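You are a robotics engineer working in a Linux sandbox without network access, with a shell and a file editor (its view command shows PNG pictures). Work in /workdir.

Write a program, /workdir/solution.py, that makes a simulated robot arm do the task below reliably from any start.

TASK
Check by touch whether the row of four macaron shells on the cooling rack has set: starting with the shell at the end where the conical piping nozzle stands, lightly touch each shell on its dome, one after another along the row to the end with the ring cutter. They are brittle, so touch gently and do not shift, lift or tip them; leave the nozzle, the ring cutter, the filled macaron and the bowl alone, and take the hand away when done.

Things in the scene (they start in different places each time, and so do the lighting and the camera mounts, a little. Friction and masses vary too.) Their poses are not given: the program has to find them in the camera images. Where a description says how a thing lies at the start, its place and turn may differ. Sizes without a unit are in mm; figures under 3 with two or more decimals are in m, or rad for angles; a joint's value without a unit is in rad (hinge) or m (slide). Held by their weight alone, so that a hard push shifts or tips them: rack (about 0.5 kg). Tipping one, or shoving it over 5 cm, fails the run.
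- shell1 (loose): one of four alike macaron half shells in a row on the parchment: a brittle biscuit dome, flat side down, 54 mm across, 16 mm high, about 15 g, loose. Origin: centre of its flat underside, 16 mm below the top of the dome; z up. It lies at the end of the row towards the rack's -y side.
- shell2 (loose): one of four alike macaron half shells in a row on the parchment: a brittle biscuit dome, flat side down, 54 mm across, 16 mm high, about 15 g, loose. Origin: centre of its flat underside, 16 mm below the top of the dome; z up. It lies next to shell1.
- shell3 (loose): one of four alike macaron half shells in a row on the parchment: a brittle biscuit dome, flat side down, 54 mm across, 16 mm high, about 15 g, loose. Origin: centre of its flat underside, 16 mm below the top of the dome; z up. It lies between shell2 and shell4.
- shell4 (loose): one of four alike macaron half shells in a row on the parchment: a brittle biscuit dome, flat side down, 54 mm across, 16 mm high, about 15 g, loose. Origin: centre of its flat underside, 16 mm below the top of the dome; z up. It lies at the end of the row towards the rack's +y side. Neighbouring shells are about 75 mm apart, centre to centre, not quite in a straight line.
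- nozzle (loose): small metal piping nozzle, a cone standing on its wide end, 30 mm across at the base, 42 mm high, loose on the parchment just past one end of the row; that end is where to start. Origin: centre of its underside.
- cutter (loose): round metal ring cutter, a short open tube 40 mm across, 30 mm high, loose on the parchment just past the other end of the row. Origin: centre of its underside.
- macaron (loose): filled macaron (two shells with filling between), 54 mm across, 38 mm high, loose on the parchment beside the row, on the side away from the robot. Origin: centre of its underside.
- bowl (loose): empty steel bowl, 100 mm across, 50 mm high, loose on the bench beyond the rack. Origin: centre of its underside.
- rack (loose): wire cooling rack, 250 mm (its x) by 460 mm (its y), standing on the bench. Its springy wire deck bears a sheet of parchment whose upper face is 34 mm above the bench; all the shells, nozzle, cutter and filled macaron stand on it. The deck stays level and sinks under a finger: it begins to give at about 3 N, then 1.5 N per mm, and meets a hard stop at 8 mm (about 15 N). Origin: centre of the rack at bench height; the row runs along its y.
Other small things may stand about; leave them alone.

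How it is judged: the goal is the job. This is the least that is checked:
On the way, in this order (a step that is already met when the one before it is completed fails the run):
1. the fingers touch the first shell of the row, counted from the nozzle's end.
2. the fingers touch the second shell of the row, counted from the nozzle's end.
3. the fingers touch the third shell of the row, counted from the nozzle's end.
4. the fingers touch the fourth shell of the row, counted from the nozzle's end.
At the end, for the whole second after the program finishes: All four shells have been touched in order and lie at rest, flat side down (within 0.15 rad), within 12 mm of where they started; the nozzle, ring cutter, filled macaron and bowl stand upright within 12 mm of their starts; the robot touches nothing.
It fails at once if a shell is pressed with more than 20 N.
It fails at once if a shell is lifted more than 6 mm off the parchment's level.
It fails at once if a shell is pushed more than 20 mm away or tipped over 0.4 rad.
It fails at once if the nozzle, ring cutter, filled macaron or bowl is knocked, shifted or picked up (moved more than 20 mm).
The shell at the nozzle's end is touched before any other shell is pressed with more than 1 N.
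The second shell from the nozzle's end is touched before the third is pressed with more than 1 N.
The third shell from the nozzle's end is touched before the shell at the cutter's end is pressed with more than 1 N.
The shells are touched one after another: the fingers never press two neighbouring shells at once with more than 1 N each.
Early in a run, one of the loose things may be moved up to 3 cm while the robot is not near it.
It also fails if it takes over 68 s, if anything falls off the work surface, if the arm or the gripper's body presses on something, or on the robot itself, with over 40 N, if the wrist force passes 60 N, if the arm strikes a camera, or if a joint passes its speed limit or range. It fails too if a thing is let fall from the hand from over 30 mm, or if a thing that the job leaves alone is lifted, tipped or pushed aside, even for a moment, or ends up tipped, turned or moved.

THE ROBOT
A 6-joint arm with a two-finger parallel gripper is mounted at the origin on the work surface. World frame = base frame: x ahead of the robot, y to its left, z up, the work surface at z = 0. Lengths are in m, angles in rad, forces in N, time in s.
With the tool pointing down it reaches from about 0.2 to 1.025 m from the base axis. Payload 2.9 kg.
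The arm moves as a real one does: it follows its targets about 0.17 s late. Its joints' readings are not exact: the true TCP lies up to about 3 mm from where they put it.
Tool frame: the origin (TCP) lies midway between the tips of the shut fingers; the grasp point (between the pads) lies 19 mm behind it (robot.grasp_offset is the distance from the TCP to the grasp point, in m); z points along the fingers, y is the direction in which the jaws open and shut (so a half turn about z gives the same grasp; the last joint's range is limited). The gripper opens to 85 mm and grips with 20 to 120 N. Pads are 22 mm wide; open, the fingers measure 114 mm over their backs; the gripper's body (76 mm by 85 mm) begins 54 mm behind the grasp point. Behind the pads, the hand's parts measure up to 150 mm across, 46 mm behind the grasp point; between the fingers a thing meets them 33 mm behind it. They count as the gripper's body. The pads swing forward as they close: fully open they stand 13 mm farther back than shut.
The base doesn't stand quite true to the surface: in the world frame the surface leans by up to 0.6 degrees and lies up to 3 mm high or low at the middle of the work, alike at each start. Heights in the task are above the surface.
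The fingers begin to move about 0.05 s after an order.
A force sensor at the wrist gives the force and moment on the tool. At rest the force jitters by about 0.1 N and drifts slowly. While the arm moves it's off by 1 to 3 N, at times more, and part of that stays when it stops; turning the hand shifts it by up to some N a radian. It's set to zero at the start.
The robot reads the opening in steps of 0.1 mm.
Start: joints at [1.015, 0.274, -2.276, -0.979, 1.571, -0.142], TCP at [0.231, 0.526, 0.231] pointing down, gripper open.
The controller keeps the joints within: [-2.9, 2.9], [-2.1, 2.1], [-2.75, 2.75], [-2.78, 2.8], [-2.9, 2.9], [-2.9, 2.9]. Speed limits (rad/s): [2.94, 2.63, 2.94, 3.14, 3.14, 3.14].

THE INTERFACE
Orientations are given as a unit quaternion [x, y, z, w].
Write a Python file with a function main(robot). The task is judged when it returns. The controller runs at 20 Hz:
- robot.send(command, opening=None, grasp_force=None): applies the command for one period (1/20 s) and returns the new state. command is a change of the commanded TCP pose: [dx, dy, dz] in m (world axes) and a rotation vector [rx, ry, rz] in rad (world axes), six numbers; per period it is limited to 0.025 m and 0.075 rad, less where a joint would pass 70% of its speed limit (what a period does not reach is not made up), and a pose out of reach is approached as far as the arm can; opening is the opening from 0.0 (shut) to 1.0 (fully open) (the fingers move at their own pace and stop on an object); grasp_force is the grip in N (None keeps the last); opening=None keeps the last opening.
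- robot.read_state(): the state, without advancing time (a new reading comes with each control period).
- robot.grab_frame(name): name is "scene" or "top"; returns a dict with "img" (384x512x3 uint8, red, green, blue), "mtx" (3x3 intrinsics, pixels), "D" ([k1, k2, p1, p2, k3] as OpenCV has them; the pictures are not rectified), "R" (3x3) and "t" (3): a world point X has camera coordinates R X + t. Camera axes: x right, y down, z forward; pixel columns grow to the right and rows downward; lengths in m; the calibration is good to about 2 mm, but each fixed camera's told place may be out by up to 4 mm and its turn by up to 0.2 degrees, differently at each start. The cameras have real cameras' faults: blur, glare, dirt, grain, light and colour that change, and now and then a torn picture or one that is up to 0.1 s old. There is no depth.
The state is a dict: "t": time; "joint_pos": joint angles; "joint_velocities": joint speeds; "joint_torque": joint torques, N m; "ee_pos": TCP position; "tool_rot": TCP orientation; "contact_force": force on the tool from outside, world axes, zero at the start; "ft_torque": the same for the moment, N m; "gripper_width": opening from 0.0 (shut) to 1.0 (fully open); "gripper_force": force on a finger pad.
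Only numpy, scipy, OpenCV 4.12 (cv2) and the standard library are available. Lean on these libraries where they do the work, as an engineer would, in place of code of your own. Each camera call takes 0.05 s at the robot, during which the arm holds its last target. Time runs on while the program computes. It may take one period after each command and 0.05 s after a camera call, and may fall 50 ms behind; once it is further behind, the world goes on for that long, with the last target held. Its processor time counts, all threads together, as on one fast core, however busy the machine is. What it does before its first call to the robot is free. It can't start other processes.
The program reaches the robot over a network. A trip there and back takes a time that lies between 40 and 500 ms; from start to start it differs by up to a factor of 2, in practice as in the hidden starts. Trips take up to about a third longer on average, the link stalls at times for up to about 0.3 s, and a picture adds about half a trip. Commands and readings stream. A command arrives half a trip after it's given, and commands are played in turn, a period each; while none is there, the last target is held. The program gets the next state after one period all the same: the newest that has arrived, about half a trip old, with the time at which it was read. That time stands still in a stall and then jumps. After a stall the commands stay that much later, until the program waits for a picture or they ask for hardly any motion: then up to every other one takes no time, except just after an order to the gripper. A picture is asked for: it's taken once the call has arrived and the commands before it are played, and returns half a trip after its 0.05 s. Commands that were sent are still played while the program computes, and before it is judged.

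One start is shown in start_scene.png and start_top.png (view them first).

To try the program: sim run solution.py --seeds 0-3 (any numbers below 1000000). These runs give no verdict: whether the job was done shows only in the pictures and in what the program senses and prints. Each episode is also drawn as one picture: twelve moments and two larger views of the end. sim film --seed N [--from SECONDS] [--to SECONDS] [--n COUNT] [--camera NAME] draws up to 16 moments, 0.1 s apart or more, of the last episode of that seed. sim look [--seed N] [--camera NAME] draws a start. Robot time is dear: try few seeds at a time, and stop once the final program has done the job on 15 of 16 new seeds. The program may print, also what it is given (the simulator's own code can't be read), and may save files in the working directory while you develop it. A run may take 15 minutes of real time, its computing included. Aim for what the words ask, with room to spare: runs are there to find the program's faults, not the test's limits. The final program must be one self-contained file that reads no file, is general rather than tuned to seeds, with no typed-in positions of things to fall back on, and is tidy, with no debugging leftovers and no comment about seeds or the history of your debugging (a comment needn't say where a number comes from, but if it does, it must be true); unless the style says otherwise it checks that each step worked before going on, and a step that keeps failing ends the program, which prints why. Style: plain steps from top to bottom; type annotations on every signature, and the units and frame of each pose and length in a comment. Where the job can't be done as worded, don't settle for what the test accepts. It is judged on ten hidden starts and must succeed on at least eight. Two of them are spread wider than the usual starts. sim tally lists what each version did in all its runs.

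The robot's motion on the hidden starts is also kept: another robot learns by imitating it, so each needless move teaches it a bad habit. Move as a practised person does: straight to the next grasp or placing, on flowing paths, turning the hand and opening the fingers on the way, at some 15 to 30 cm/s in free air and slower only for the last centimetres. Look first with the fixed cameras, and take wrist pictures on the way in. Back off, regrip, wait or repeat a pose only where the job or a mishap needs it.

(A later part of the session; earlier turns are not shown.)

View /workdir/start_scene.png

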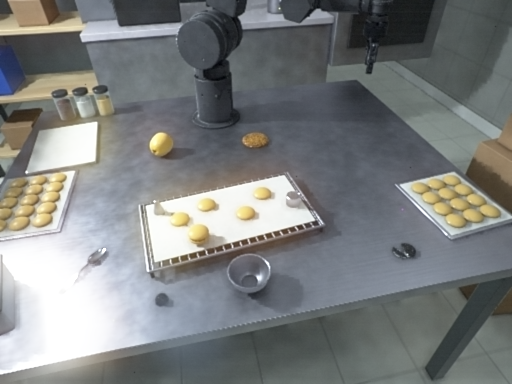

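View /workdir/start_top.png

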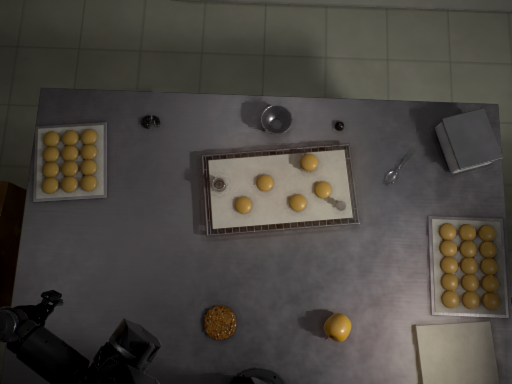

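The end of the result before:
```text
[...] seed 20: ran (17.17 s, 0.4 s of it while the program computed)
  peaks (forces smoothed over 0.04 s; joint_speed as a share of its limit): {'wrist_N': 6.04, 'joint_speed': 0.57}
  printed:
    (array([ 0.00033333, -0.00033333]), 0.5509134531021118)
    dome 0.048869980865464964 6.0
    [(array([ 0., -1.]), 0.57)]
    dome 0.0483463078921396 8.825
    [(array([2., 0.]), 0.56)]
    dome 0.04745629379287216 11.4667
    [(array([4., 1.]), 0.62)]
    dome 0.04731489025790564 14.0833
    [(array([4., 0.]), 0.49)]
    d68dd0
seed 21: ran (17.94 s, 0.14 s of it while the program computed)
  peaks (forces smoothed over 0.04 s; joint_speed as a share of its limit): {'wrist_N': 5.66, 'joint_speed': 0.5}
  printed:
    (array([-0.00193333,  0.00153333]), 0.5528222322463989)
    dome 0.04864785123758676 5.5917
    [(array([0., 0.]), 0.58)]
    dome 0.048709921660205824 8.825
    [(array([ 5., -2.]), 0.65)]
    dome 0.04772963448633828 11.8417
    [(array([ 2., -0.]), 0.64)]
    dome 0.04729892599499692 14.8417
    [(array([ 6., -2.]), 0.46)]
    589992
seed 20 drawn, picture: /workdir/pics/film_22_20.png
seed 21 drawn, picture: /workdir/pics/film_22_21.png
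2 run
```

```bash
cd /workdir; cat > pl.py <<'E'
import pickle,sys,numpy as np
for s in sys.argv[1:]:
    log=pickle.load(open(f'data/s{int(s):03d}.pkl','rb'))['log']
    for i,l in enumerate(log):
        if any(m[0] in('feel','hold') for m in log[max(0,i-7):i+4]):
            print(l[0],f"{l[1]:.2f} cmd {l[4]*1e3:.1f} z {l[7]*1e3:.1f} dxy {(l[5]-l[2])*1e3:.1f} {(l[6]-l[3])*1e3:.1f} F {l[8]:.1f} {l[9]:.1f} {l[10]:.2f}")
E
python3 pl.py 20; python3 - <<'E'
import pickle,cv2,numpy as np,solution as V
R=[]
for s in(20,21):
    fr=pickle.load(open(f'data/s0{s}.pkl','rb'))
    R.append([cv2.resize(f['img'][110:280,130:390,::-1],None,fx=2,fy=2,interpolation=cv2.INTER_CUBIC) for f in fr['scene'][1:]])
cv2.imwrite('pics/z.png',np.vstack([np.hstack(r[k:k+3]) for r in R for k in(0,3)]))
E
```

View /workdir/pics/z.png

```text
down 3.60 cmd 61.0 z 85.2 dxy 1.2 0.9 F 0.9 0.2 0.52
down 3.64 cmd 60.2 z 79.8 dxy 0.8 0.7 F 0.3 0.5 -0.02
down 3.70 cmd 60.0 z 72.5 dxy 0.0 0.4 F 0.0 0.1 0.11
feel 3.74 cmd 60.0 z 67.9 dxy -0.6 0.2 F 0.5 0.2 0.33
feel 3.79 cmd 60.0 z 63.5 dxy -1.1 0.1 F 0.2 0.6 -0.16
feel 3.84 cmd 60.0 z 60.8 dxy -1.3 0.0 F -0.9 -0.3 0.24
feel 3.89 cmd 59.5 z 59.7 dxy -1.1 0.0 F -0.7 0.0 -0.11
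feel 3.94 cmd 59.0 z 59.8 dxy -0.7 0.2 F -0.0 -0.2 0.24
feel 3.99 cmd 58.5 z 60.2 dxy -0.2 0.3 F 0.1 0.3 0.32
feel 4.04 cmd 58.0 z 60.5 dxy 0.0 0.3 F -0.1 0.3 0.08
feel 4.09 cmd 58.0 z 60.7 dxy 0.3 0.4 F -0.2 0.2 -0.08
feel 4.14 cmd 58.0 z 61.1 dxy 0.7 0.5 F 0.1 -0.0 -0.04
feel 4.19 cmd 58.0 z 61.2 dxy 1.0 0.5 F 0.2 -0.0 0.33
feel 4.24 cmd 58.0 z 60.8 dxy 1.0 0.5 F 0.2 -0.0 0.14
feel 4.29 cmd 58.0 z 60.1 dxy 0.8 0.5 F 0.1 0.2 0.11
feel 4.34 cmd 57.6 z 59.4 dxy 0.6 0.4 F 0.3 0.3 0.08
feel 4.40 cmd 57.1 z 58.8 dxy 0.3 0.4 F 0.2 0.2 0.48
feel 4.43 cmd 56.6 z 58.7 dxy 0.3 0.4 F 0.0 0.3 0.26
feel 4.50 cmd 56.2 z 58.5 dxy 0.2 0.4 F 0.1 0.2 0.44
feel 4.55 cmd 56.0 z 58.5 dxy 0.3 0.4 F 0.0 0.4 0.59
feel 4.59 cmd 56.0 z 58.3 dxy 0.3 0.4 F 0.1 0.3 0.36
feel 4.64 cmd 55.8 z 57.9 dxy 0.2 0.3 F 0.2 0.1 0.29
feel 4.70 cmd 55.4 z 57.3 dxy 0.0 0.3 F 0.3 0.0 0.39
feel 4.74 cmd 54.9 z 56.8 dxy -0.1 0.3 F -0.1 0.2 0.08
feel 4.80 cmd 54.4 z 56.3 dxy -0.2 0.3 F 0.2 0.4 0.33
feel 4.84 cmd 53.9 z 56.2 dxy -0.0 0.3 F 0.2 0.2 0.27
feel 4.88 cmd 53.7 z 56.1 dxy 0.3 0.4 F 0.3 0.4 0.28
feel 4.94 cmd 53.6 z 56.0 dxy 0.6 0.4 F 0.1 0.2 0.37
feel 4.99 cmd 53.5 z 55.7 dxy 0.6 0.4 F 0.2 0.2 0.29
feel 5.04 cmd 53.2 z 55.2 dxy 0.5 0.4 F -0.0 0.0 0.29
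feel 5.10 cmd 52.7 z 54.6 dxy 0.3 0.4 F 0.1 0.2 0.31
feel 5.15 cmd 52.2 z 54.2 dxy 0.2 0.4 F 0.2 0.2 0.23
feel 5.19 cmd 51.7 z 53.9 dxy 0.1 0.3 F -0.2 -0.0 0.35
feel 5.25 cmd 51.4 z 53.7 dxy 0.1 0.3 F -0.1 0.0 0.47
feel 5.29 cmd 51.2 z 53.6 dxy 0.1 0.3 F -0.2 -0.0 0.48
feel 5.35 cmd 51.1 z 53.2 dxy 0.1 0.3 F -0.1 -0.2 0.48
feel 5.40 cmd 50.7 z 52.7 dxy -0.1 0.3 F -0.2 -0.1 0.38
feel 5.44 cmd 50.2 z 52.3 dxy -0.2 0.3 F -0.3 -0.1 0.33
feel 5.49 cmd 49.8 z 51.9 dxy -0.0 0.3 F -0.4 0.1 0.35
feel 5.53 cmd 49.4 z 51.7 dxy 0.2 0.4 F -0.2 0.2 0.53
feel 5.59 cmd 49.2 z 51.5 dxy 0.4 0.4 F -0.0 0.1 0.43
feel 5.64 cmd 49.0 z 51.2 dxy 0.5 0.4 F 0.0 0.2 0.67
feel 5.70 cmd 48.7 z 50.8 dxy 0.5 0.4 F -0.3 0.3 0.43
feel 5.74 cmd 48.3 z 50.4 dxy 0.3 0.4 F -0.2 0.2 0.28
feel 5.80 cmd 47.9 z 49.9 dxy 0.2 0.3 F -0.2 0.2 0.03
feel 5.84 cmd 47.4 z 49.6 dxy 0.1 0.3 F -0.2 -0.0 -0.13
feel 5.89 cmd 47.1 z 49.4 dxy 0.1 0.3 F -0.2 0.1 -0.13
feel 5.94 cmd 46.9 z 49.1 dxy 0.2 0.4 F -0.3 -0.0 0.01
feel 6.00 cmd 46.6 z 48.9 dxy 0.3 0.4 F -0.8 -0.0 2.78
hold 6.05 cmd 48.4 z 48.6 dxy 0.4 0.4 F -0.8 -0.1 3.23
hold 6.28 cmd 48.4 z 47.6 dxy 0.3 0.4 F 0.3 0.7 4.58
move 6.33 cmd 48.6 z 47.6 dxy 0.3 0.4 F 0.5 0.6 4.59
move 6.38 cmd 49.8 z 47.6 dxy 0.4 0.4 F 0.3 0.6 4.59
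move 6.42 cmd 52.5 z 47.6 dxy 0.4 0.5 F 0.3 0.6 4.53
move 6.47 cmd 57.3 z 47.6 dxy 0.8 1.0 F 0.4 0.6 4.55
move 6.53 cmd 64.1 z 47.4 dxy 1.7 2.2 F 1.3 0.3 4.85
move 6.58 cmd 71.9 z 47.2 dxy 3.3 4.7 F 1.0 -0.4 3.94
move 6.62 cmd 79.7 z 47.9 dxy 6.4 8.8 F 0.2 0.8 2.16
move 7.38 cmd 55.3 z 92.0 dxy 17.0 12.6 F -0.9 -0.1 0.59
move 7.42 cmd 54.1 z 84.1 dxy 14.2 8.5 F 0.3 -0.4 0.72
move 7.47 cmd 53.9 z 75.9 dxy 12.6 5.7 F -0.0 -0.5 1.10
feel 7.53 cmd 53.9 z 66.9 dxy 10.8 3.6 F 0.8 -0.6 -0.85
feel 7.58 cmd 53.9 z 60.7 dxy 9.1 2.6 F 0.3 -0.7 -1.38
feel 7.63 cmd 53.9 z 56.7 dxy 7.8 2.1 F 0.4 -0.5 -1.23
feel 7.67 cmd 53.9 z 55.2 dxy 7.5 2.0 F 0.1 0.1 -0.68
feel 7.73 cmd 53.4 z 55.0 dxy 8.0 2.0 F -0.3 0.3 -0.02
feel 7.78 cmd 52.9 z 55.6 dxy 8.7 2.1 F -0.1 0.7 0.50
feel 7.83 cmd 52.9 z 56.2 dxy 9.3 2.1 F 0.1 0.7 0.38
feel 7.88 cmd 52.9 z 56.6 dxy 9.6 2.1 F 0.1 0.5 0.48
feel 7.93 cmd 52.9 z 56.6 dxy 9.6 2.1 F 0.1 0.3 0.42
feel 7.98 cmd 52.9 z 55.9 dxy 9.0 2.1 F 0.3 0.4 0.55
feel 8.03 cmd 52.9 z 55.2 dxy 8.3 2.1 F 0.1 0.3 0.27
feel 8.07 cmd 52.7 z 54.2 dxy 7.5 2.0 F -0.0 0.5 0.29
feel 8.12 cmd 52.2 z 53.5 dxy 6.9 2.0 F 0.0 0.4 0.19
feel 8.18 cmd 51.7 z 53.1 dxy 6.7 1.9 F 0.4 0.5 0.09
feel 8.23 cmd 51.2 z 52.9 dxy 6.6 1.9 F 0.1 0.3 0.26
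feel 8.28 cmd 50.7 z 52.8 dxy 6.6 1.9 F 0.0 0.3 0.43
feel 8.32 cmd 50.3 z 52.7 dxy 6.6 1.9 F -0.0 0.5 0.36
feel 8.38 cmd 50.2 z 52.4 dxy 6.5 1.9 F 0.1 0.3 0.43
feel 8.43 cmd 49.9 z 51.9 dxy 6.3 1.9 F 0.1 0.2 0.20
feel 8.48 cmd 49.4 z 51.1 dxy 6.0 1.9 F 0.2 -0.1 0.19
feel 8.53 cmd 48.9 z 50.5 dxy 5.7 1.9 F -0.1 0.2 -0.34
feel 8.57 cmd 48.4 z 50.1 dxy 5.5 1.7 F 0.0 0.1 -0.20
feel 8.62 cmd 47.9 z 49.7 dxy 5.4 1.6 F -0.0 0.3 0.11
feel 8.68 cmd 47.4 z 49.4 dxy 5.3 1.6 F 0.1 0.1 0.05
feel 8.73 cmd 46.9 z 49.1 dxy 5.3 1.6 F -0.0 0.1 0.02
feel 8.78 cmd 46.6 z 48.7 dxy 5.1 1.5 F 0.2 0.2 1.88
feel 8.82 cmd 46.2 z 48.3 dxy 5.1 1.5 F 0.7 0.3 3.47
hold 8.87 cmd 47.8 z 48.0 dxy 5.0 1.5 F 0.7 0.0 4.09
hold 9.11 cmd 47.8 z 46.4 dxy 4.3 1.5 F 1.1 -0.3 5.89
move 9.17 cmd 48.1 z 46.4 dxy 4.3 1.5 F 1.2 -0.2 5.91
move 9.21 cmd 49.3 z 46.4 dxy 4.2 1.5 F 1.2 -0.2 6.01
move 9.26 cmd 52.0 z 46.4 dxy 4.2 1.6 F 1.2 -0.3 5.83
move 9.31 cmd 56.9 z 46.4 dxy 3.8 2.0 F 1.1 -0.2 6.03
move 9.36 cmd 63.8 z 46.4 dxy 2.7 3.1 F 1.2 -0.2 6.02
move 9.41 cmd 71.8 z 46.3 dxy 0.3 5.4 F 1.4 0.1 6.57
move 9.47 cmd 79.8 z 46.4 dxy -3.9 9.1 F 1.1 -0.0 4.94
move 10.16 cmd 54.8 z 87.4 dxy -2.8 13.4 F -0.7 -0.3 -0.93
move 10.21 cmd 53.6 z 80.4 dxy 1.1 9.2 F 0.4 -0.6 0.18
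move 10.26 cmd 53.3 z 72.6 dxy 3.4 6.2 F 0.9 -0.5 0.22
feel 10.31 cmd 53.3 z 64.7 dxy 3.9 4.4 F 0.5 -0.9 -0.42
feel 10.36 cmd 53.3 z 57.9 dxy 3.4 3.5 F 0.1 -1.0 0.28
feel 10.41 cmd 53.3 z 53.3 dxy 2.7 3.2 F -0.4 -0.8 -0.17
feel 10.47 cmd 52.8 z 51.0 dxy 2.6 3.0 F -0.3 -0.1 -0.64
feel 10.51 cmd 52.3 z 50.9 dxy 3.1 2.9 F -0.1 -0.1 -0.65
feel 10.56 cmd 51.8 z 51.6 dxy 3.9 2.8 F 0.1 0.1 0.01
feel 10.60 cmd 51.3 z 51.9 dxy 4.4 2.8 F 0.1 0.1 0.07
feel 10.67 cmd 50.8 z 52.5 dxy 5.2 2.6 F -0.2 0.4 -0.29
feel 10.71 cmd 50.3 z 52.9 dxy 5.8 2.5 F 0.2 0.3 0.26
feel 10.77 cmd 50.3 z 53.4 dxy 6.6 2.3 F -0.1 0.2 0.45
feel 10.82 cmd 50.3 z 53.6 dxy 7.1 2.2 F -0.2 0.0 0.41
feel 10.86 cmd 50.3 z 53.4 dxy 7.2 2.1 F -0.3 0.1 0.46
feel 10.92 cmd 50.3 z 52.5 dxy 7.1 2.0 F -0.3 0.5 0.16
feel 10.95 cmd 50.0 z 51.9 dxy 6.9 2.0 F -0.2 0.2 -0.01
feel 11.01 cmd 49.5 z 51.0 dxy 6.5 2.0 F -0.1 0.2 -0.12
feel 11.07 cmd 49.0 z 50.4 dxy 6.3 2.0 F -0.6 -0.2 -0.06
feel 11.10 cmd 48.5 z 50.3 dxy 6.2 2.0 F -0.6 -0.3 0.09
feel 11.17 cmd 48.0 z 50.2 dxy 6.3 2.0 F -0.5 -0.0 0.36
feel 11.22 cmd 47.7 z 50.0 dxy 6.4 2.0 F -0.6 -0.1 0.61
feel 11.26 cmd 47.5 z 49.7 dxy 6.4 2.0 F -0.4 -0.0 0.57
feel 11.31 cmd 47.2 z 49.2 dxy 6.4 2.0 F -0.5 -0.1 0.61
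feel 11.36 cmd 46.7 z 48.6 dxy 6.4 2.0 F -0.4 0.1 0.56
feel 11.42 cmd 46.2 z 47.9 dxy 6.2 2.0 F -0.0 -0.3 0.20
feel 11.47 cmd 45.7 z 47.5 dxy 6.2 2.0 F -0.2 0.0 2.86
hold 11.51 cmd 47.0 z 47.3 dxy 6.3 2.0 F -0.5 0.1 3.24
hold 11.73 cmd 47.0 z 46.2 dxy 6.3 2.0 F 0.4 0.5 4.63
move 11.78 cmd 47.2 z 46.2 dxy 6.3 2.0 F 0.4 0.6 4.70
move 11.84 cmd 48.4 z 46.2 dxy 6.3 2.0 F 0.4 0.6 4.71
move 11.88 cmd 51.2 z 46.2 dxy 6.4 2.1 F 0.5 0.6 4.68
move 11.94 cmd 56.1 z 46.2 dxy 6.7 2.5 F 0.4 0.6 4.63
move 11.97 cmd 63.1 z 46.2 dxy 7.6 3.6 F 0.4 0.5 4.79
move 12.04 cmd 71.3 z 46.1 dxy 9.2 6.0 F 1.0 0.1 4.86
move 12.09 cmd 79.6 z 46.4 dxy 11.6 9.9 F 0.2 0.6 2.72
move 12.74 cmd 53.9 z 90.8 dxy 21.3 10.4 F -0.3 -0.6 -0.01
move 12.78 cmd 52.7 z 85.5 dxy 18.5 7.5 F 0.1 0.1 0.45
move 12.83 cmd 52.5 z 75.0 dxy 14.3 4.1 F 0.0 -0.7 -1.31
feel 12.88 cmd 52.5 z 66.3 dxy 11.4 2.5 F -0.3 -0.2 -0.87
feel 12.94 cmd 52.5 z 58.3 dxy 8.7 1.9 F -0.4 -0.2 -0.41
feel 12.98 cmd 52.5 z 54.6 dxy 7.5 1.8 F -0.1 -0.2 -0.63
feel 13.04 cmd 52.1 z 52.5 dxy 7.0 1.7 F -0.1 0.6 -0.66
feel 13.07 cmd 51.6 z 52.4 dxy 7.3 1.6 F -0.1 0.4 -0.09
feel 13.13 cmd 51.1 z 53.3 dxy 8.3 1.4 F -0.8 0.7 -0.07
feel 13.18 cmd 50.8 z 54.0 dxy 8.8 1.2 F -0.2 0.4 -0.06
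feel 13.22 cmd 50.8 z 54.4 dxy 9.2 1.1 F -0.2 0.1 -0.11
feel 13.29 cmd 50.8 z 54.7 dxy 9.4 0.8 F 0.1 0.1 0.25
feel 13.34 cmd 50.8 z 54.3 dxy 9.0 0.9 F -0.4 0.2 0.12
feel 13.39 cmd 50.8 z 53.4 dxy 8.2 1.1 F -0.2 0.1 0.00
feel 13.44 cmd 50.8 z 52.4 dxy 7.4 1.3 F 0.1 -0.2 0.10
feel 13.49 cmd 50.3 z 51.6 dxy 6.9 1.5 F -0.1 0.2 0.37
feel 13.53 cmd 49.8 z 51.2 dxy 6.6 1.5 F -0.1 0.4 0.22
feel 13.59 cmd 49.3 z 50.9 dxy 6.5 1.6 F -0.4 0.5 0.34
feel 13.64 cmd 48.8 z 50.8 dxy 6.5 1.6 F -0.4 0.3 0.34
feel 13.68 cmd 48.3 z 50.8 dxy 6.5 1.6 F -0.4 0.4 0.42
feel 13.73 cmd 48.3 z 50.6 dxy 6.5 1.6 F -0.1 0.1 0.39
feel 13.78 cmd 48.1 z 50.1 dxy 6.3 1.6 F -0.0 0.1 0.41
feel 13.83 cmd 47.6 z 49.5 dxy 6.1 1.7 F 0.0 0.6 0.09
feel 13.89 cmd 47.1 z 48.7 dxy 5.7 1.8 F 0.0 0.2 -0.16
feel 13.94 cmd 46.6 z 48.1 dxy 5.5 1.9 F -0.4 0.3 -0.11
feel 13.98 cmd 46.1 z 47.8 dxy 5.3 1.9 F -0.2 0.1 0.03
feel 14.03 cmd 45.6 z 47.5 dxy 5.3 1.9 F -0.3 0.1 -0.23
feel 14.08 cmd 45.1 z 47.3 dxy 5.2 1.9 F -0.3 0.2 2.61
hold 14.13 cmd 46.8 z 47.1 dxy 5.2 1.9 F 0.0 0.3 3.11
hold 14.36 cmd 46.8 z 45.5 dxy 4.6 2.1 F 1.0 0.1 5.23
away 14.41 cmd 47.2 z 45.5 dxy 4.6 2.1 F 0.9 0.1 5.16
away 14.47 cmd 48.8 z 45.5 dxy 4.6 2.1 F 0.9 0.1 5.23
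away 14.52 cmd 52.7 z 45.5 dxy 4.7 2.1 F 0.9 0.1 5.18
away 14.55 cmd 59.5 z 45.5 dxy 5.0 2.1 F 0.9 0.1 5.16
away 14.61 cmd 69.2 z 45.5 dxy 5.9 2.1 F 1.0 0.2 5.17
away 14.66 cmd 81.1 z 45.4 dxy 7.6 2.1 F 1.2 0.1 5.55
away 14.71 cmd 94.0 z 45.7 dxy 10.2 2.3 F 0.9 0.2 3.75
```

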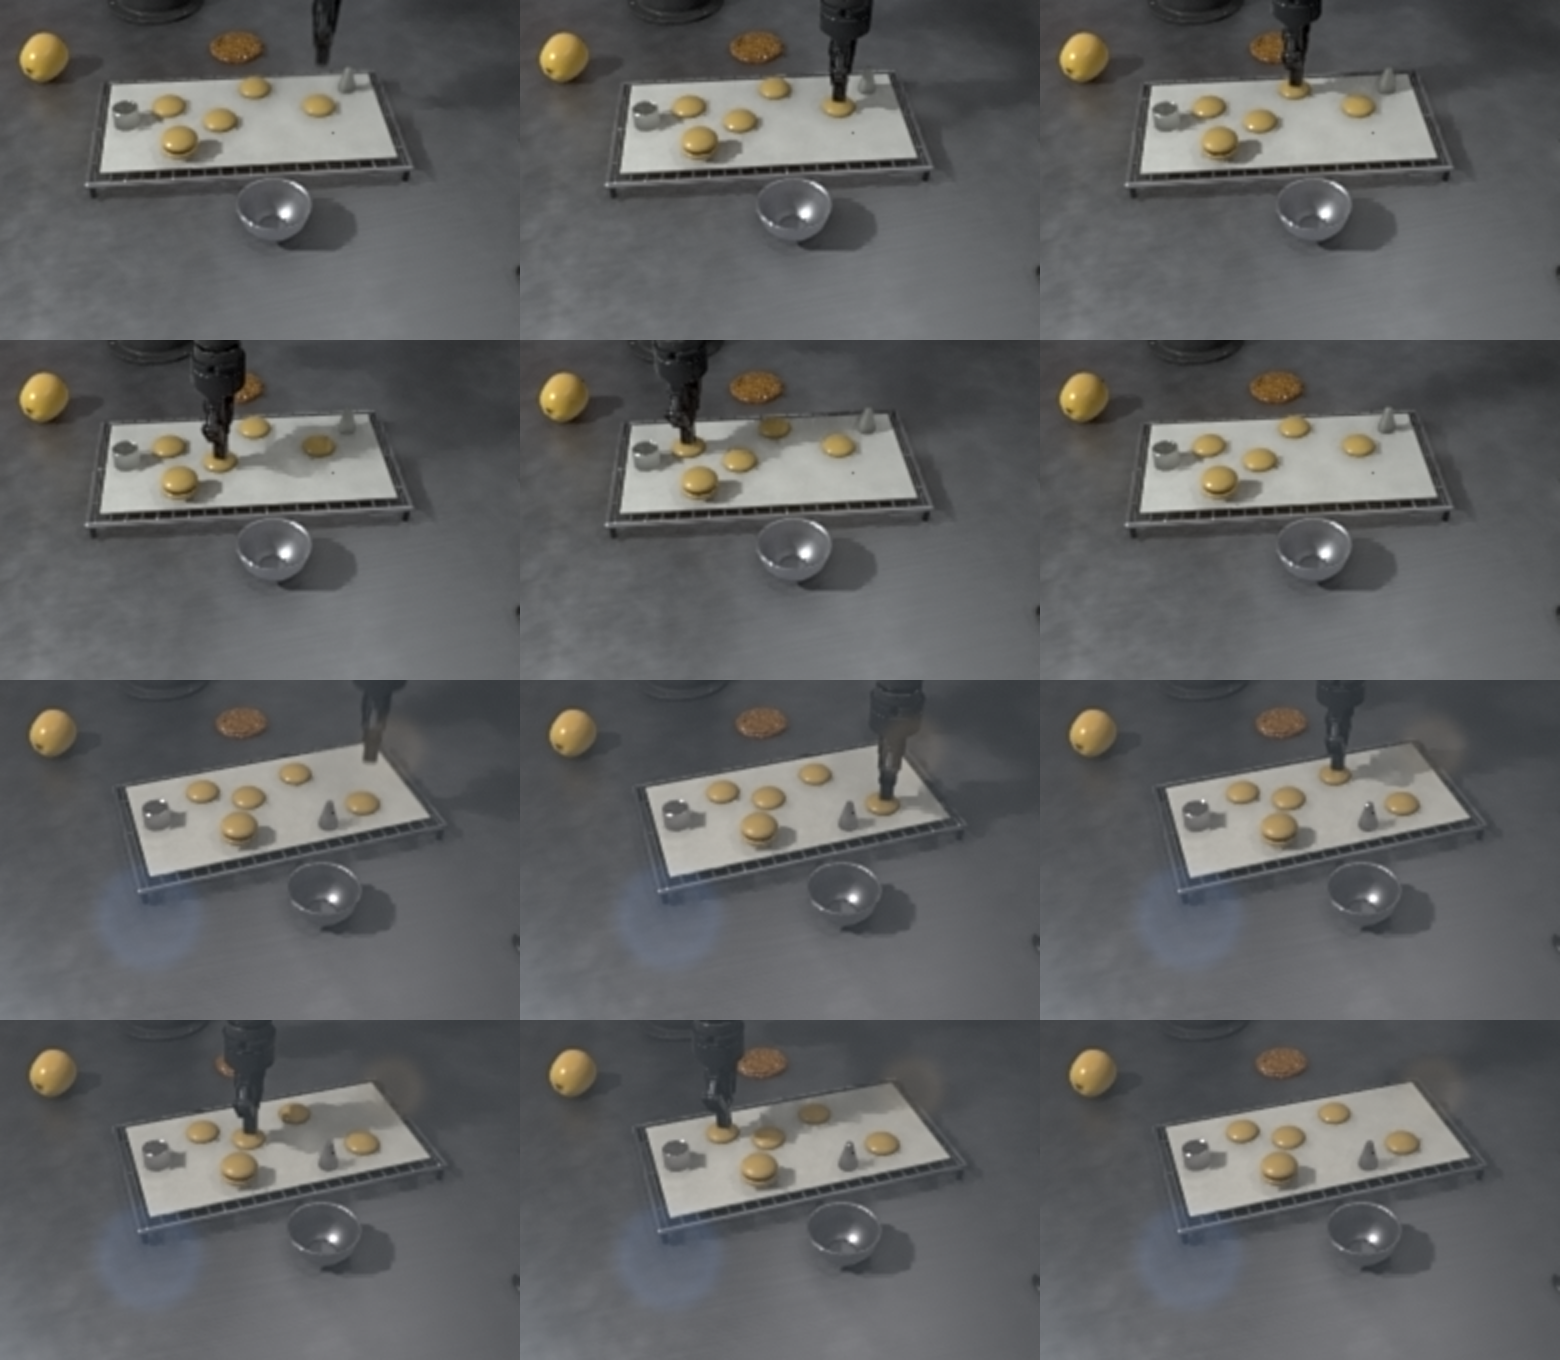

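```bash
cd /workdir; python3 - <<'E'
import pickle,numpy as np
for s in(20,21):
    log=pickle.load(open(f'data/s0{s}.pkl','rb'))['log']
    print(s)
    for i,l in enumerate(log):
        if l[0]=='hold' or i==len(log)-1 or i==0 or (s==20 and 6.2<l[1]<7.8):
            print(l[0],f"{l[1]:.2f}",np.round(np.array(l[2:5])*1e3,1),np.round(np.array(l[5:8])*1e3,1),np.round(l[8:],1))
    F=np.array([l[8:] for l in log if l[7]>0.052]);print(F.min(0),F.max(0))
E
python3 pl.py 21 | awk 'NR%2==0' | head -90
```

```text
20
move 0.76 [231.2 525.8 230.8] [231.  526.1 230.8] [-0.   0.  -0.1]
hold 6.05 [477.3 194.2  48.4] [477.7 194.6  48.6] [-0.8 -0.1  3.2]
hold 6.28 [477.3 194.2  48.4] [477.6 194.6  47.6] [0.3 0.7 4.6]
move 6.33 [477.3 194.2  48.6] [477.6 194.6  47.6] [0.5 0.6 4.6]
move 6.38 [477.3 194.2  49.8] [477.6 194.6  47.6] [0.3 0.6 4.6]
move 6.42 [477.2 194.1  52.5] [477.6 194.6  47.6] [0.3 0.6 4.5]
move 6.47 [476.8 193.6  57.3] [477.6 194.6  47.6] [0.4 0.6 4.5]
move 6.53 [475.8 192.3  64.1] [477.4 194.5  47.4] [1.3 0.3 4.9]
move 6.58 [473.7 189.7  71.9] [477.  194.4  47.2] [ 1.  -0.4  3.9]
move 6.62 [470.3 185.5  79.7] [476.8 194.3  47.9] [0.2 0.8 2.2]
move 6.67 [466.  180.1  86.5] [477.2 194.1  50.5] [ 0.2  0.8 -1.2]
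move 6.73 [460.9 173.8  91.8] [477.9 193.4  56.4] [ 0.2  1.1 -1.3]
move 6.78 [455.4 166.9  95.8] [477.8 192.3  62.2] [ 0.1  1.5 -0.5]
move 6.83 [449.6 159.6  98.5] [476.6 189.8  70.1] [ 0.2  1.1 -0.4]
move 6.88 [443.6 152.1  99.8] [474.3 186.2  78.3] [-0.3  0.5  0.6]
move 6.93 [437.5 144.5  99.8] [470.3 180.4  87.2] [-0.2  0.2  0.6]
move 6.98 [431.5 137.   98.4] [465.5 174.4  93. ] [-0.1  0.2  2.4]
move 7.03 [425.7 129.8  95.5] [460.3 168.7  95.8] [-0.1  0.1  1.6]
move 7.08 [420.4 123.1  91. ] [454.5 161.6  98.8] [-0.2  0.7  0.2]
move 7.12 [415.7 117.3  84.8] [449.  154.3 100.8] [ 0.5 -0.   0. ]
move 7.17 [412.1 112.8  77.3] [443.8 146.9 102.6] [0.8 0.5 0.7]
move 7.22 [409.9 110.   69.6] [439.2 139.7 103.6] [1.2 0.6 1.1]
move 7.28 [408.8 108.7  62.8] [434.5 132.7 102.5] [-0.1  1.   1.4]
move 7.33 [408.4 108.2  58. ] [428.8 125.2  97.6] [-0.7  0.4  0.1]
move 7.38 [408.4 108.1  55.3] [425.4 120.7  92. ] [-0.9 -0.1  0.6]
move 7.42 [408.3 108.1  54.1] [422.6 116.6  84.1] [ 0.3 -0.4  0.7]
move 7.47 [408.3 108.1  53.9] [420.9 113.7  75.9] [-0.  -0.5  1.1]
feel 7.53 [408.3 108.1  53.9] [419.1 111.7  66.9] [ 0.8 -0.6 -0.8]
feel 7.58 [408.3 108.1  53.9] [417.4 110.7  60.7] [ 0.3 -0.7 -1.4]
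feel 7.63 [408.3 108.1  53.9] [416.2 110.2  56.7] [ 0.4 -0.5 -1.2]
feel 7.67 [408.3 108.1  53.9] [415.9 110.1  55.2] [ 0.1  0.1 -0.7]
feel 7.73 [408.3 108.1  53.4] [416.4 110.1  55. ] [-0.3  0.3 -0. ]
feel 7.78 [408.3 108.1  52.9] [417.1 110.2  55.6] [-0.1  0.7  0.5]
hold 8.87 [408.3 108.1  47.8] [413.3 109.6  48. ] [0.7 0.  4.1]
hold 9.11 [408.3 108.1  47.8] [412.6 109.6  46.4] [ 1.1 -0.3  5.9]
hold 11.51 [478.4  36.   47. ] [484.7  38.   47.3] [-0.5  0.1  3.2]
hold 11.73 [478.4  36.   47. ] [484.8  38.   46.2] [0.4 0.5 4.6]
hold 14.13 [423.7 -35.5  46.8] [428.9 -33.6  47.1] [0.  0.3 3.1]
hold 14.36 [423.7 -35.5  46.8] [428.3 -33.4  45.5] [1.  0.1 5.2]
away 15.65 [323.7 -35.5 196.8] [377.8 -37.  215. ] [0.4 0.1 0.3]
[-2.01050026 -2.04512596 -1.66230072] [1.45428511 1.88279794 2.3789846 ]
21
move 0.49 [231.3 525.9 230.8] [231.  526.1 230.8] [-0. -0.  0.]
hold 5.63 [556.  241.9  48.1] [556.6 242.2  48.4] [-0.2  0.3  3.2]
hold 5.88 [556.  241.9  48.1] [556.5 242.2  47.8] [0.7 0.4 3.9]
hold 8.88 [456.3 163.3  48.2] [455.3 163.4  48.4] [0.6 0.3 3.4]
hold 9.14 [456.3 163.3  48.2] [454.7 163.3  46.9] [0.7 0.3 5.4]
hold 11.89 [499.4  75.9  47.2] [499.7  76.2  47.6] [-0.3 -0.   3.1]
hold 12.14 [499.4  75.9  47.2] [499.8  76.2  46.7] [0.6 0.  4.4]
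hold 14.88 [467.2   9.8  46.8] [466.1  10.1  47. ] [0.4 0.5 3.8]
hold 15.12 [467.2   9.8  46.8] [465.9  10.1  45.7] [-0.6  0.2  5.3]
away 16.43 [367.2   9.8 196.8] [392.3  10.  211.8] [ 0. -0.  0.]
[-0.89049458 -1.63458973 -2.08525085] [2.90030822 2.00717069 1.97831813]
down 3.28 cmd 60.2 z 78.8 dxy 0.6 0.3 F 0.9 0.1 0.79
feel 3.38 cmd 60.0 z 66.1 dxy -0.8 -0.1 F -0.0 -0.0 -0.96
feel 3.48 cmd 59.5 z 59.4 dxy -1.4 -0.2 F -0.3 0.9 -0.85
feel 3.58 cmd 58.5 z 59.0 dxy -0.7 -0.0 F 0.2 0.6 0.22
feel 3.68 cmd 57.5 z 59.6 dxy -0.1 0.1 F 0.1 0.3 0.01
feel 3.78 cmd 57.1 z 60.2 dxy 0.5 0.3 F -0.0 0.2 -0.04
feel 3.88 cmd 57.1 z 60.4 dxy 1.0 0.4 F 0.0 0.2 0.19
feel 3.98 cmd 57.1 z 59.1 dxy 0.8 0.4 F 0.2 0.3 0.65
feel 4.09 cmd 56.1 z 57.9 dxy 0.3 0.2 F -0.0 0.1 0.17
feel 4.18 cmd 55.2 z 57.6 dxy 0.3 0.2 F 0.2 0.3 0.30
feel 4.28 cmd 55.1 z 57.4 dxy 0.3 0.2 F 0.2 0.3 0.35
feel 4.38 cmd 54.5 z 56.4 dxy 0.1 0.2 F 0.3 0.2 0.34
feel 4.48 cmd 53.5 z 55.4 dxy -0.2 0.1 F 0.4 -0.1 0.10
feel 4.58 cmd 52.7 z 55.1 dxy 0.0 0.2 F 0.1 0.3 0.35
feel 4.67 cmd 52.5 z 54.9 dxy 0.6 0.3 F 0.1 0.4 0.37
feel 4.78 cmd 51.9 z 53.9 dxy 0.6 0.3 F 0.1 0.3 0.21
feel 4.88 cmd 50.9 z 53.0 dxy 0.3 0.2 F 0.4 0.5 -0.02
feel 4.98 cmd 50.4 z 52.8 dxy 0.3 0.3 F 0.4 0.5 0.19
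feel 5.08 cmd 50.0 z 52.2 dxy 0.3 0.2 F 0.5 0.4 0.21
feel 5.18 cmd 49.2 z 51.2 dxy 0.1 0.2 F 0.4 0.3 -0.09
feel 5.28 cmd 48.3 z 50.5 dxy -0.1 0.1 F 0.3 0.3 0.16
feel 5.38 cmd 47.7 z 50.0 dxy -0.1 0.1 F 0.1 0.2 0.42
feel 5.48 cmd 47.2 z 49.4 dxy 0.3 0.2 F 0.4 0.6 0.28
feel 5.59 cmd 46.5 z 48.6 dxy 0.5 0.3 F -0.1 0.2 3.14
hold 5.88 cmd 48.1 z 47.8 dxy 0.5 0.3 F 0.7 0.4 3.92
move 5.97 cmd 49.6 z 47.7 dxy 0.5 0.3 F 0.6 0.4 3.89
move 6.08 cmd 57.3 z 47.8 dxy 1.2 0.8 F 0.7 0.4 4.04
move 6.17 cmd 72.0 z 47.6 dxy 5.7 4.4 F 0.6 0.8 4.47
move 7.03 cmd 55.1 z 92.9 dxy 18.6 13.6 F 0.8 0.6 -0.06
move 7.12 cmd 53.6 z 78.9 dxy 9.4 6.7 F -0.3 0.3 -0.77
feel 7.23 cmd 53.6 z 63.4 dxy 3.4 3.2 F 0.4 0.4 -0.85
feel 7.33 cmd 53.6 z 57.0 dxy 2.2 2.3 F 0.5 -0.2 -0.95
feel 7.39 cmd 53.6 z 56.2 dxy 2.5 2.1 F 0.8 -0.2 -0.22
feel 7.53 cmd 53.6 z 57.0 dxy 2.2 1.5 F 0.4 -0.4 0.29
feel 7.62 cmd 53.6 z 56.8 dxy 1.8 1.1 F 0.3 -0.0 0.28
feel 7.73 cmd 53.6 z 55.6 dxy 1.2 0.7 F 0.5 0.1 0.10
feel 7.83 cmd 52.6 z 54.7 dxy 0.7 0.5 F 0.6 0.3 0.33
feel 7.92 cmd 51.9 z 54.3 dxy 0.4 0.4 F 0.5 0.3 0.21
feel 8.03 cmd 51.7 z 54.1 dxy 0.4 0.4 F 0.5 0.1 0.18
feel 8.12 cmd 51.2 z 53.2 dxy 0.2 0.3 F 0.2 0.4 0.00
feel 8.22 cmd 50.2 z 52.3 dxy -0.2 0.2 F 0.3 0.3 0.04
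feel 8.32 cmd 49.5 z 51.8 dxy -0.3 0.2 F 0.3 0.1 0.07
feel 8.43 cmd 49.2 z 51.5 dxy -0.3 0.2 F 0.3 0.1 0.01
feel 8.53 cmd 48.6 z 50.5 dxy -0.6 0.2 F 0.2 0.1 0.25
feel 8.62 cmd 47.6 z 49.6 dxy -0.9 0.1 F 0.4 -0.0 -0.08
feel 8.72 cmd 46.8 z 49.1 dxy -1.0 0.1 F 0.2 0.0 -0.28
feel 8.82 cmd 46.5 z 48.7 dxy -1.0 0.1 F -0.2 -0.2 2.98
hold 9.14 cmd 48.2 z 46.9 dxy -1.6 0.0 F 0.7 0.3 5.39
move 9.25 cmd 49.6 z 46.9 dxy -1.6 0.0 F 0.8 0.4 5.48
move 9.34 cmd 57.2 z 46.9 dxy -1.9 0.6 F 0.8 0.3 5.41
move 9.44 cmd 71.9 z 46.8 dxy -3.9 4.6 F 1.3 0.5 5.64
move 10.20 cmd 55.1 z 88.4 dxy -4.1 11.8 F 1.1 -1.6 1.22
move 10.29 cmd 53.7 z 74.6 dxy -1.2 4.3 F 0.7 0.0 0.44
feel 10.40 cmd 53.7 z 59.4 dxy -2.0 0.8 F 0.4 0.3 -0.53
feel 10.49 cmd 53.2 z 53.7 dxy -2.4 0.4 F -0.2 -0.6 -0.95
feel 10.58 cmd 52.2 z 53.9 dxy -1.2 0.4 F 0.6 0.4 0.08
feel 10.69 cmd 51.7 z 54.8 dxy 0.0 0.3 F 0.4 0.1 0.19
feel 10.78 cmd 51.7 z 55.3 dxy 0.9 0.3 F 0.4 0.1 0.75
feel 10.89 cmd 51.7 z 54.2 dxy 0.9 0.3 F 0.3 0.1 0.26
feel 10.99 cmd 51.2 z 52.8 dxy 0.4 0.3 F -0.2 0.4 0.21
feel 11.09 cmd 50.2 z 52.3 dxy 0.2 0.3 F 0.1 0.2 0.29
feel 11.19 cmd 49.8 z 52.2 dxy 0.3 0.3 F 0.1 0.2 0.24
feel 11.29 cmd 49.5 z 51.6 dxy 0.4 0.3 F 0.3 0.1 0.12
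feel 11.39 cmd 48.6 z 50.5 dxy 0.2 0.3 F 0.4 0.3 0.01
feel 11.49 cmd 47.6 z 50.0 dxy 0.1 0.3 F 0.2 0.2 0.16
feel 11.59 cmd 47.3 z 49.7 dxy 0.2 0.3 F 0.4 0.5 0.31
feel 11.69 cmd 46.9 z 48.9 dxy 0.3 0.3 F 0.4 0.4 0.05
feel 11.79 cmd 45.9 z 47.9 dxy 0.1 0.3 F 0.4 -0.1 0.28
hold 11.89 cmd 47.2 z 47.6 dxy 0.2 0.3 F -0.3 -0.0 3.06
move 12.19 cmd 47.5 z 46.7 dxy 0.3 0.3 F 0.5 0.0 4.38
move 12.28 cmd 51.4 z 46.7 dxy 0.4 0.4 F 0.5 0.1 4.38
move 12.38 cmd 63.1 z 46.7 dxy 1.0 1.8 F 1.1 0.1 4.96
move 12.49 cmd 79.9 z 46.9 dxy 2.9 7.7 F 0.6 0.1 2.06
move 13.13 cmd 53.0 z 87.7 dxy 10.4 6.5 F -0.3 0.4 0.92
feel 13.23 cmd 52.7 z 70.2 dxy 5.7 1.6 F 0.0 -0.8 0.27
feel 13.32 cmd 52.7 z 58.5 dxy 2.3 0.4 F 0.4 0.4 -1.37
feel 13.43 cmd 52.7 z 54.7 dxy 1.8 0.3 F 0.4 0.4 -0.40
feel 13.53 cmd 52.2 z 55.7 dxy 2.9 0.1 F 0.1 -0.1 0.05
feel 13.63 cmd 52.2 z 56.2 dxy 3.1 0.1 F 0.7 -0.1 0.35
feel 13.74 cmd 52.2 z 55.1 dxy 1.8 0.3 F 0.2 -0.0 -0.03
feel 13.83 cmd 51.9 z 53.7 dxy 0.9 0.4 F 0.2 -0.2 -0.05
feel 13.93 cmd 50.9 z 53.0 dxy 0.5 0.5 F 0.4 -0.2 0.02
feel 14.03 cmd 50.4 z 52.8 dxy 0.5 0.5 F 0.5 -0.3 0.10
feel 14.12 cmd 50.2 z 52.4 dxy 0.4 0.5 F 0.4 -0.3 0.29
feel 14.23 cmd 49.4 z 51.2 dxy -0.0 0.6 F 0.4 0.1 0.44
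feel 14.33 cmd 48.4 z 50.5 dxy -0.3 0.6 F 0.2 0.0 -0.05
feel 14.43 cmd 47.9 z 50.2 dxy -0.3 0.6 F 0.3 0.1 -0.00
feel 14.53 cmd 47.4 z 49.5 dxy -0.5 0.3 F 0.2 0.5 0.33
feel 14.63 cmd 46.5 z 48.4 dxy -0.9 0.3 F 0.4 0.1 0.10
feel 14.73 cmd 45.5 z 47.8 dxy -1.1 0.3 F 0.2 -0.1 -0.03
```

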